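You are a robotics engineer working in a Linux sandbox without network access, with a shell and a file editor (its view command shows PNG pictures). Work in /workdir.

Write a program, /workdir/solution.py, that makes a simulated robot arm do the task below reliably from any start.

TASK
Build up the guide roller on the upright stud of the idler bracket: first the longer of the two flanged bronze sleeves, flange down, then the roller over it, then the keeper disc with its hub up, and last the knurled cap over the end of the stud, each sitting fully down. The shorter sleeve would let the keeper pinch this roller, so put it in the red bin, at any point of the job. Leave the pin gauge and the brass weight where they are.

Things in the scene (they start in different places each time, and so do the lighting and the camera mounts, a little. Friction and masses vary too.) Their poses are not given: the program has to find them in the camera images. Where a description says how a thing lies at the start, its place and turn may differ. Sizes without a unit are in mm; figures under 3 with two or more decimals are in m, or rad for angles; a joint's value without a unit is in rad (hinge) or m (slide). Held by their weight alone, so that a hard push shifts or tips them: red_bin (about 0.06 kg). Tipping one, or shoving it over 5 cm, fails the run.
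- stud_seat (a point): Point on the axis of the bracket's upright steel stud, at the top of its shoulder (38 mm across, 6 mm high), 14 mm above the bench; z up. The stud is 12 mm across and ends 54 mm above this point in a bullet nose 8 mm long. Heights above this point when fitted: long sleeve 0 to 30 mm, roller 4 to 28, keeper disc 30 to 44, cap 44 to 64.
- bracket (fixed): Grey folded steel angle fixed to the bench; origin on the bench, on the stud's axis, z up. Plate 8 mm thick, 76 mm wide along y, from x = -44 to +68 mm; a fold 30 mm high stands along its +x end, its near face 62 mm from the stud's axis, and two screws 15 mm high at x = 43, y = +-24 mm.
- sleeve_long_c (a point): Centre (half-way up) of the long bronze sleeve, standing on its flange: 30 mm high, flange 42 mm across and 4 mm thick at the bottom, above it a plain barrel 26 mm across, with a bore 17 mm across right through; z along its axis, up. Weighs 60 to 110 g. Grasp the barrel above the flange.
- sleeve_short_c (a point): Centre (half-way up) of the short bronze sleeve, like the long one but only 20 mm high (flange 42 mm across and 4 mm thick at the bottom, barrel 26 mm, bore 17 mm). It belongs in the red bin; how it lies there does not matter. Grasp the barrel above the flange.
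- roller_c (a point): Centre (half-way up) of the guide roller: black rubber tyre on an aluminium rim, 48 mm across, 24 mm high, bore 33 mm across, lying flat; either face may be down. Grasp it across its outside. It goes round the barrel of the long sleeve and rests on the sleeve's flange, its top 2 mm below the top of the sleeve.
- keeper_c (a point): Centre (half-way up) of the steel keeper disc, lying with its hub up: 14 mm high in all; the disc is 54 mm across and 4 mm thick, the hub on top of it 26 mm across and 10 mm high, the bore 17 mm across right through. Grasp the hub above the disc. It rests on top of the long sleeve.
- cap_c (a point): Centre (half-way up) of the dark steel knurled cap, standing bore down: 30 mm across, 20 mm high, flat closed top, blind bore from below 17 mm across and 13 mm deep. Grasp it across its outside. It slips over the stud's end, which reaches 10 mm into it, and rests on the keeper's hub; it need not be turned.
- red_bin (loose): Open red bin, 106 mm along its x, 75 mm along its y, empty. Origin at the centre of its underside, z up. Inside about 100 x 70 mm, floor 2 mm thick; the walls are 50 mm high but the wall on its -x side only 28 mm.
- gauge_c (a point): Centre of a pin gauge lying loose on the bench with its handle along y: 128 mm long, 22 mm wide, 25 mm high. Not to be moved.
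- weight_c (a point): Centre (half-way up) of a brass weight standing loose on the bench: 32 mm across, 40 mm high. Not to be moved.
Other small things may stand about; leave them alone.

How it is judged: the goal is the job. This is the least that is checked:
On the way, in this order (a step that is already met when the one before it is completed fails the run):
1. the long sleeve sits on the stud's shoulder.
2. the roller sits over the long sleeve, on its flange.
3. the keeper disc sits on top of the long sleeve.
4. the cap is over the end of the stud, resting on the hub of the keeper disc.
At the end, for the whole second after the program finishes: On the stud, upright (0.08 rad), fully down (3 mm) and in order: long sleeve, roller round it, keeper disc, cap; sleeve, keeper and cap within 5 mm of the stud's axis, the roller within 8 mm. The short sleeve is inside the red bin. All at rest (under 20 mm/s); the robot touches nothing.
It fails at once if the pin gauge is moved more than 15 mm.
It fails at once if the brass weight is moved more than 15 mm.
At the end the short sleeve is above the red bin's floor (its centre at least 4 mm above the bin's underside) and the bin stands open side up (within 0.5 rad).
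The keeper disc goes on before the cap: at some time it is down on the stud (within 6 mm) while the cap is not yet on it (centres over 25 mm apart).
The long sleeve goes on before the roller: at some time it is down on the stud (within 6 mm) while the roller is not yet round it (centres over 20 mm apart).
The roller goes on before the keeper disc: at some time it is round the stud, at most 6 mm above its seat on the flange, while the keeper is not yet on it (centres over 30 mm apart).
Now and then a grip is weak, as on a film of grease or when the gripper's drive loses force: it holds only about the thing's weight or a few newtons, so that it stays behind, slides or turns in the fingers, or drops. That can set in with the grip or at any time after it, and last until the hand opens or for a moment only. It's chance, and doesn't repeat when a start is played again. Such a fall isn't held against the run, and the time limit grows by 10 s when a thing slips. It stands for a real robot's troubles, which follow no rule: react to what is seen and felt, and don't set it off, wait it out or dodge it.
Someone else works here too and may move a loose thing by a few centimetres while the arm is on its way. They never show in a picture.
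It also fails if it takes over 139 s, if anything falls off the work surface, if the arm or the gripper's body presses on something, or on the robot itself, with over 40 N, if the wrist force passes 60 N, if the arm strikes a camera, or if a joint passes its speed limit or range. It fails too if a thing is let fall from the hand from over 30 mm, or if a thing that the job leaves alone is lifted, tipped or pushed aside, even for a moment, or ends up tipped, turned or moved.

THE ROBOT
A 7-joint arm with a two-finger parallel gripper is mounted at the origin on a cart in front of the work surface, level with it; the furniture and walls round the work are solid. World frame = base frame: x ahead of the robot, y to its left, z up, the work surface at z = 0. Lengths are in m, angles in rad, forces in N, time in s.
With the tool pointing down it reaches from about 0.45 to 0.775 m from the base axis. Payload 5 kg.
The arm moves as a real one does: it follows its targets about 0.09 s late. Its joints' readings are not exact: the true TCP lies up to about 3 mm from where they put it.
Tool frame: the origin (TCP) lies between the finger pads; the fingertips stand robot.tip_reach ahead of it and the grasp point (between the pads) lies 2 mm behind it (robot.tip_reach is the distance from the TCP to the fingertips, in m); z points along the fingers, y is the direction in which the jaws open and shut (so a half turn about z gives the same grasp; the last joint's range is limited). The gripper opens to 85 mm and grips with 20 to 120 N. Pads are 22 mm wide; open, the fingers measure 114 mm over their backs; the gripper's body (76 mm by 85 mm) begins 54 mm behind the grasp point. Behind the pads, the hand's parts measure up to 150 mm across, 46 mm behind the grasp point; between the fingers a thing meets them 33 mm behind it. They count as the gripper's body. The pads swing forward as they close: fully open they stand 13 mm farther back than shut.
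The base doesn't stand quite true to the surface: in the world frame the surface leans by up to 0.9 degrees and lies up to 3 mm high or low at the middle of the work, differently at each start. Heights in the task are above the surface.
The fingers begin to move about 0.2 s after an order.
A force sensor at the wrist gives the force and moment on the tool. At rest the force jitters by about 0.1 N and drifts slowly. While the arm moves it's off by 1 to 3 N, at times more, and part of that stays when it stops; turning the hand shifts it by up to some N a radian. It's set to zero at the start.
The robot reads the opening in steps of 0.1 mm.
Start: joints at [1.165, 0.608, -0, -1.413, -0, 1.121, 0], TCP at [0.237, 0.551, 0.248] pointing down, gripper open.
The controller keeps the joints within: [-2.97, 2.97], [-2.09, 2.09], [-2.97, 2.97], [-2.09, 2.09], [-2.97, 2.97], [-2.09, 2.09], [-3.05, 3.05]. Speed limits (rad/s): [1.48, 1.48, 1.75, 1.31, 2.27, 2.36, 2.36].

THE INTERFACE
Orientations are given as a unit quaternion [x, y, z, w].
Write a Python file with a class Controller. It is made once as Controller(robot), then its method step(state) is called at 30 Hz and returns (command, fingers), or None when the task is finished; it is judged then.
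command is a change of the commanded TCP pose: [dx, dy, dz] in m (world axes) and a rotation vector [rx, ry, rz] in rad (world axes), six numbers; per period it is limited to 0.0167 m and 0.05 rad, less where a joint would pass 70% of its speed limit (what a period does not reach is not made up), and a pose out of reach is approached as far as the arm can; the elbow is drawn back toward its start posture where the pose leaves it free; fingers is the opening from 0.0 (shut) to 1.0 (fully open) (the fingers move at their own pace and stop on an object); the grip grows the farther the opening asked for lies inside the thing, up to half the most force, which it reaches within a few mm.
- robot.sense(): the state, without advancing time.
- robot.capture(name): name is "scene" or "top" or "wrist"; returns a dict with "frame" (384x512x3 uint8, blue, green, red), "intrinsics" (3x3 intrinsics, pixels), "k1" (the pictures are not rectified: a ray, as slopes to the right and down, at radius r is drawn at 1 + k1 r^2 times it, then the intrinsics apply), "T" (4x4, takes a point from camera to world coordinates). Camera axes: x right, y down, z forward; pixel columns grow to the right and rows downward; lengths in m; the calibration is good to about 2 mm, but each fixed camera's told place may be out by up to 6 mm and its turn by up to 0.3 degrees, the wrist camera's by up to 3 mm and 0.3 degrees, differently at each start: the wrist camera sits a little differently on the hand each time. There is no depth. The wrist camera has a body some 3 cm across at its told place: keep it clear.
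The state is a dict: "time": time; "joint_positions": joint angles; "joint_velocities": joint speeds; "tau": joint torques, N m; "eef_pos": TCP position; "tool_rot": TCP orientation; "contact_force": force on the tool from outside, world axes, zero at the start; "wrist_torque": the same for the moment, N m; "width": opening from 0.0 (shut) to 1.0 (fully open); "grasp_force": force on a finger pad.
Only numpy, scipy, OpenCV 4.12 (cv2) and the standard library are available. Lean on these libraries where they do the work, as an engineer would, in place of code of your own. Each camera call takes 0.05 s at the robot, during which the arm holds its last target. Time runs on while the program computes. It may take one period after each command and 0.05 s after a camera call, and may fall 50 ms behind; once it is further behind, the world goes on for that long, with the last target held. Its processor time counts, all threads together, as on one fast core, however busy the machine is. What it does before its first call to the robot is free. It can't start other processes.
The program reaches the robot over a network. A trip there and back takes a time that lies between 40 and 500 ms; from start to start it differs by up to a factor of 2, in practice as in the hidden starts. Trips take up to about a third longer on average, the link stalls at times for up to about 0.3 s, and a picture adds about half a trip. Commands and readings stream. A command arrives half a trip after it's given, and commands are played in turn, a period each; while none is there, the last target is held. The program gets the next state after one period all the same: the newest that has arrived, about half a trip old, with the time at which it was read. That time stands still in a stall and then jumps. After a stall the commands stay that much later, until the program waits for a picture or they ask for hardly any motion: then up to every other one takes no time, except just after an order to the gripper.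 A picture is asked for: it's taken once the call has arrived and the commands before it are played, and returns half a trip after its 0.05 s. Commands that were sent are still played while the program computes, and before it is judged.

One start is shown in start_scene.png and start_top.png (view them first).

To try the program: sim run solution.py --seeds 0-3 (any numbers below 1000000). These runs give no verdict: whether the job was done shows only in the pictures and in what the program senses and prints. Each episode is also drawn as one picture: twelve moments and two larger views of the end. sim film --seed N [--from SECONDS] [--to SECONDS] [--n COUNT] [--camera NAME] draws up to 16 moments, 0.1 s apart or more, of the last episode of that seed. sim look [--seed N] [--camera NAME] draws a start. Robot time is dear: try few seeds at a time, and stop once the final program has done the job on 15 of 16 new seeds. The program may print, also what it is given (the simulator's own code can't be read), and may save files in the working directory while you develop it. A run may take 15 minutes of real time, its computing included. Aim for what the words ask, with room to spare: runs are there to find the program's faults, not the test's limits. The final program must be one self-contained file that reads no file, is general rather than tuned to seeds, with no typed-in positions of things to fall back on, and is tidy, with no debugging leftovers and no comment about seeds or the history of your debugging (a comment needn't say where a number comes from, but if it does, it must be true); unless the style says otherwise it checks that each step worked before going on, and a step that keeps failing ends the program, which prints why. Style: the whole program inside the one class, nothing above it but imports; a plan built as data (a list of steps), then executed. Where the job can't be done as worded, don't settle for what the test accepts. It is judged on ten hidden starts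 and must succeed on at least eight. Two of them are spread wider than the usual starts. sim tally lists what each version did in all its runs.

View /workdir/start_scene.png

View /workdir/start_top.png

```bash
cd /workdir; ls -la; sim --help; sim run --help; sim look --help; sim film --help; python3 -c "import sys,scipy,cv2,numpy;print(sys.version,scipy.__version__,numpy.__version__)"; nproc
```

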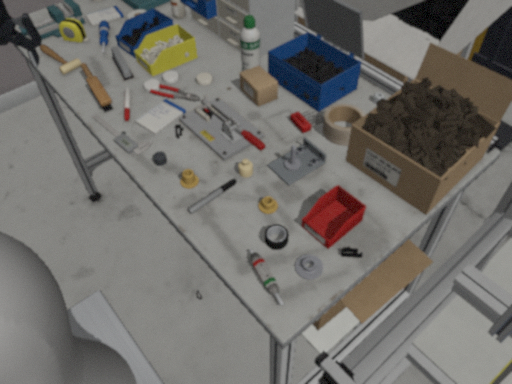

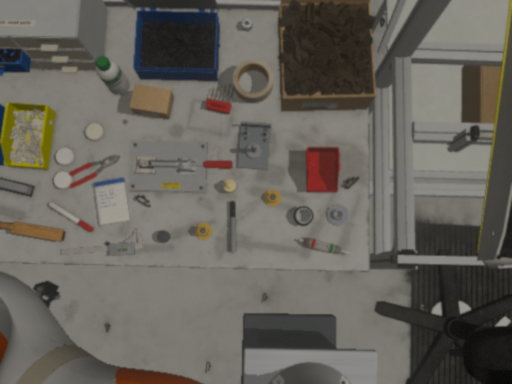

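```text
total 552
drwxr-xr-x  3 agent agent   4096 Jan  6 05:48 .
drwxr-xr-x 23 root  root    4096 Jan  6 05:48 ..
drwxr-xr-x  2 agent agent   4096 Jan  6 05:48 pics
-rw-r--r--  1 agent agent 320172 Jan  1  1970 start_scene.png
-rw-r--r--  1 agent agent 227400 Jan  1  1970 start_top.png
usage: sim [-h] {run,look,film,tally} ...

positional arguments:
  {run,look,film,tally}

options:
  -h, --help            show this help message and exit
usage: sim run [-h] [--seeds SEEDS] [--film] program

positional arguments:
  program

options:
  -h, --help     show this help message and exit
  --seeds SEEDS
  --film
usage: sim look [-h] [--seed SEED] [--camera CAMERA]

options:
  -h, --help       show this help message and exit
  --seed SEED
  --camera CAMERA
usage: sim film [-h] [--seed SEED] [--from START] [--to STOP] [--n N]
                [--camera CAMERA]

options:
  -h, --help       show this help message and exit
  --seed SEED
  --from START
  --to STOP
  --n N
  --camera CAMERA
3.13.15 (main, Aug  5 2026, 12:25:43) [GCC 15.3.0] 1.16.1 2.3.5
4
```

```bash
cd /workdir; for s in 1 2 3; do sim look --seed $s --camera top; done; sim look --seed 1 --camera wrist; sim look --seed 1; ls -la . pics; sim tally
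```

```text
picture: /workdir/pics/look_1.png
picture: /workdir/pics/look_2.png
picture: /workdir/pics/look_3.png
picture: /workdir/pics/look_4.png
picture: /workdir/pics/look_5.png
.:
total 552
drwxr-xr-x  3 agent agent   4096 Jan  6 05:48 .
drwxr-xr-x 23 root  root    4096 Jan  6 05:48 ..
drwxr-xr-x  2 agent agent   4096 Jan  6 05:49 pics
-rw-r--r--  1 agent agent 320172 Jan  1  1970 start_scene.png
-rw-r--r--  1 agent agent 227400 Jan  1  1970 start_top.png

pics:
total 1228
drwxr-xr-x 2 agent agent   4096 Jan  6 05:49 .
drwxr-xr-x 3 agent agent   4096 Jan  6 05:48 ..
-rw-r--r-- 1 agent agent 234354 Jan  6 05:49 look_1.png
-rw-r--r-- 1 agent agent 238421 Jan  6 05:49 look_2.png
-rw-r--r-- 1 agent agent 234018 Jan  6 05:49 look_3.png
-rw-r--r-- 1 agent agent 205538 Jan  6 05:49 look_4.png
-rw-r--r-- 1 agent agent 319679 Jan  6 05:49 look_5.png
no runs yet
```

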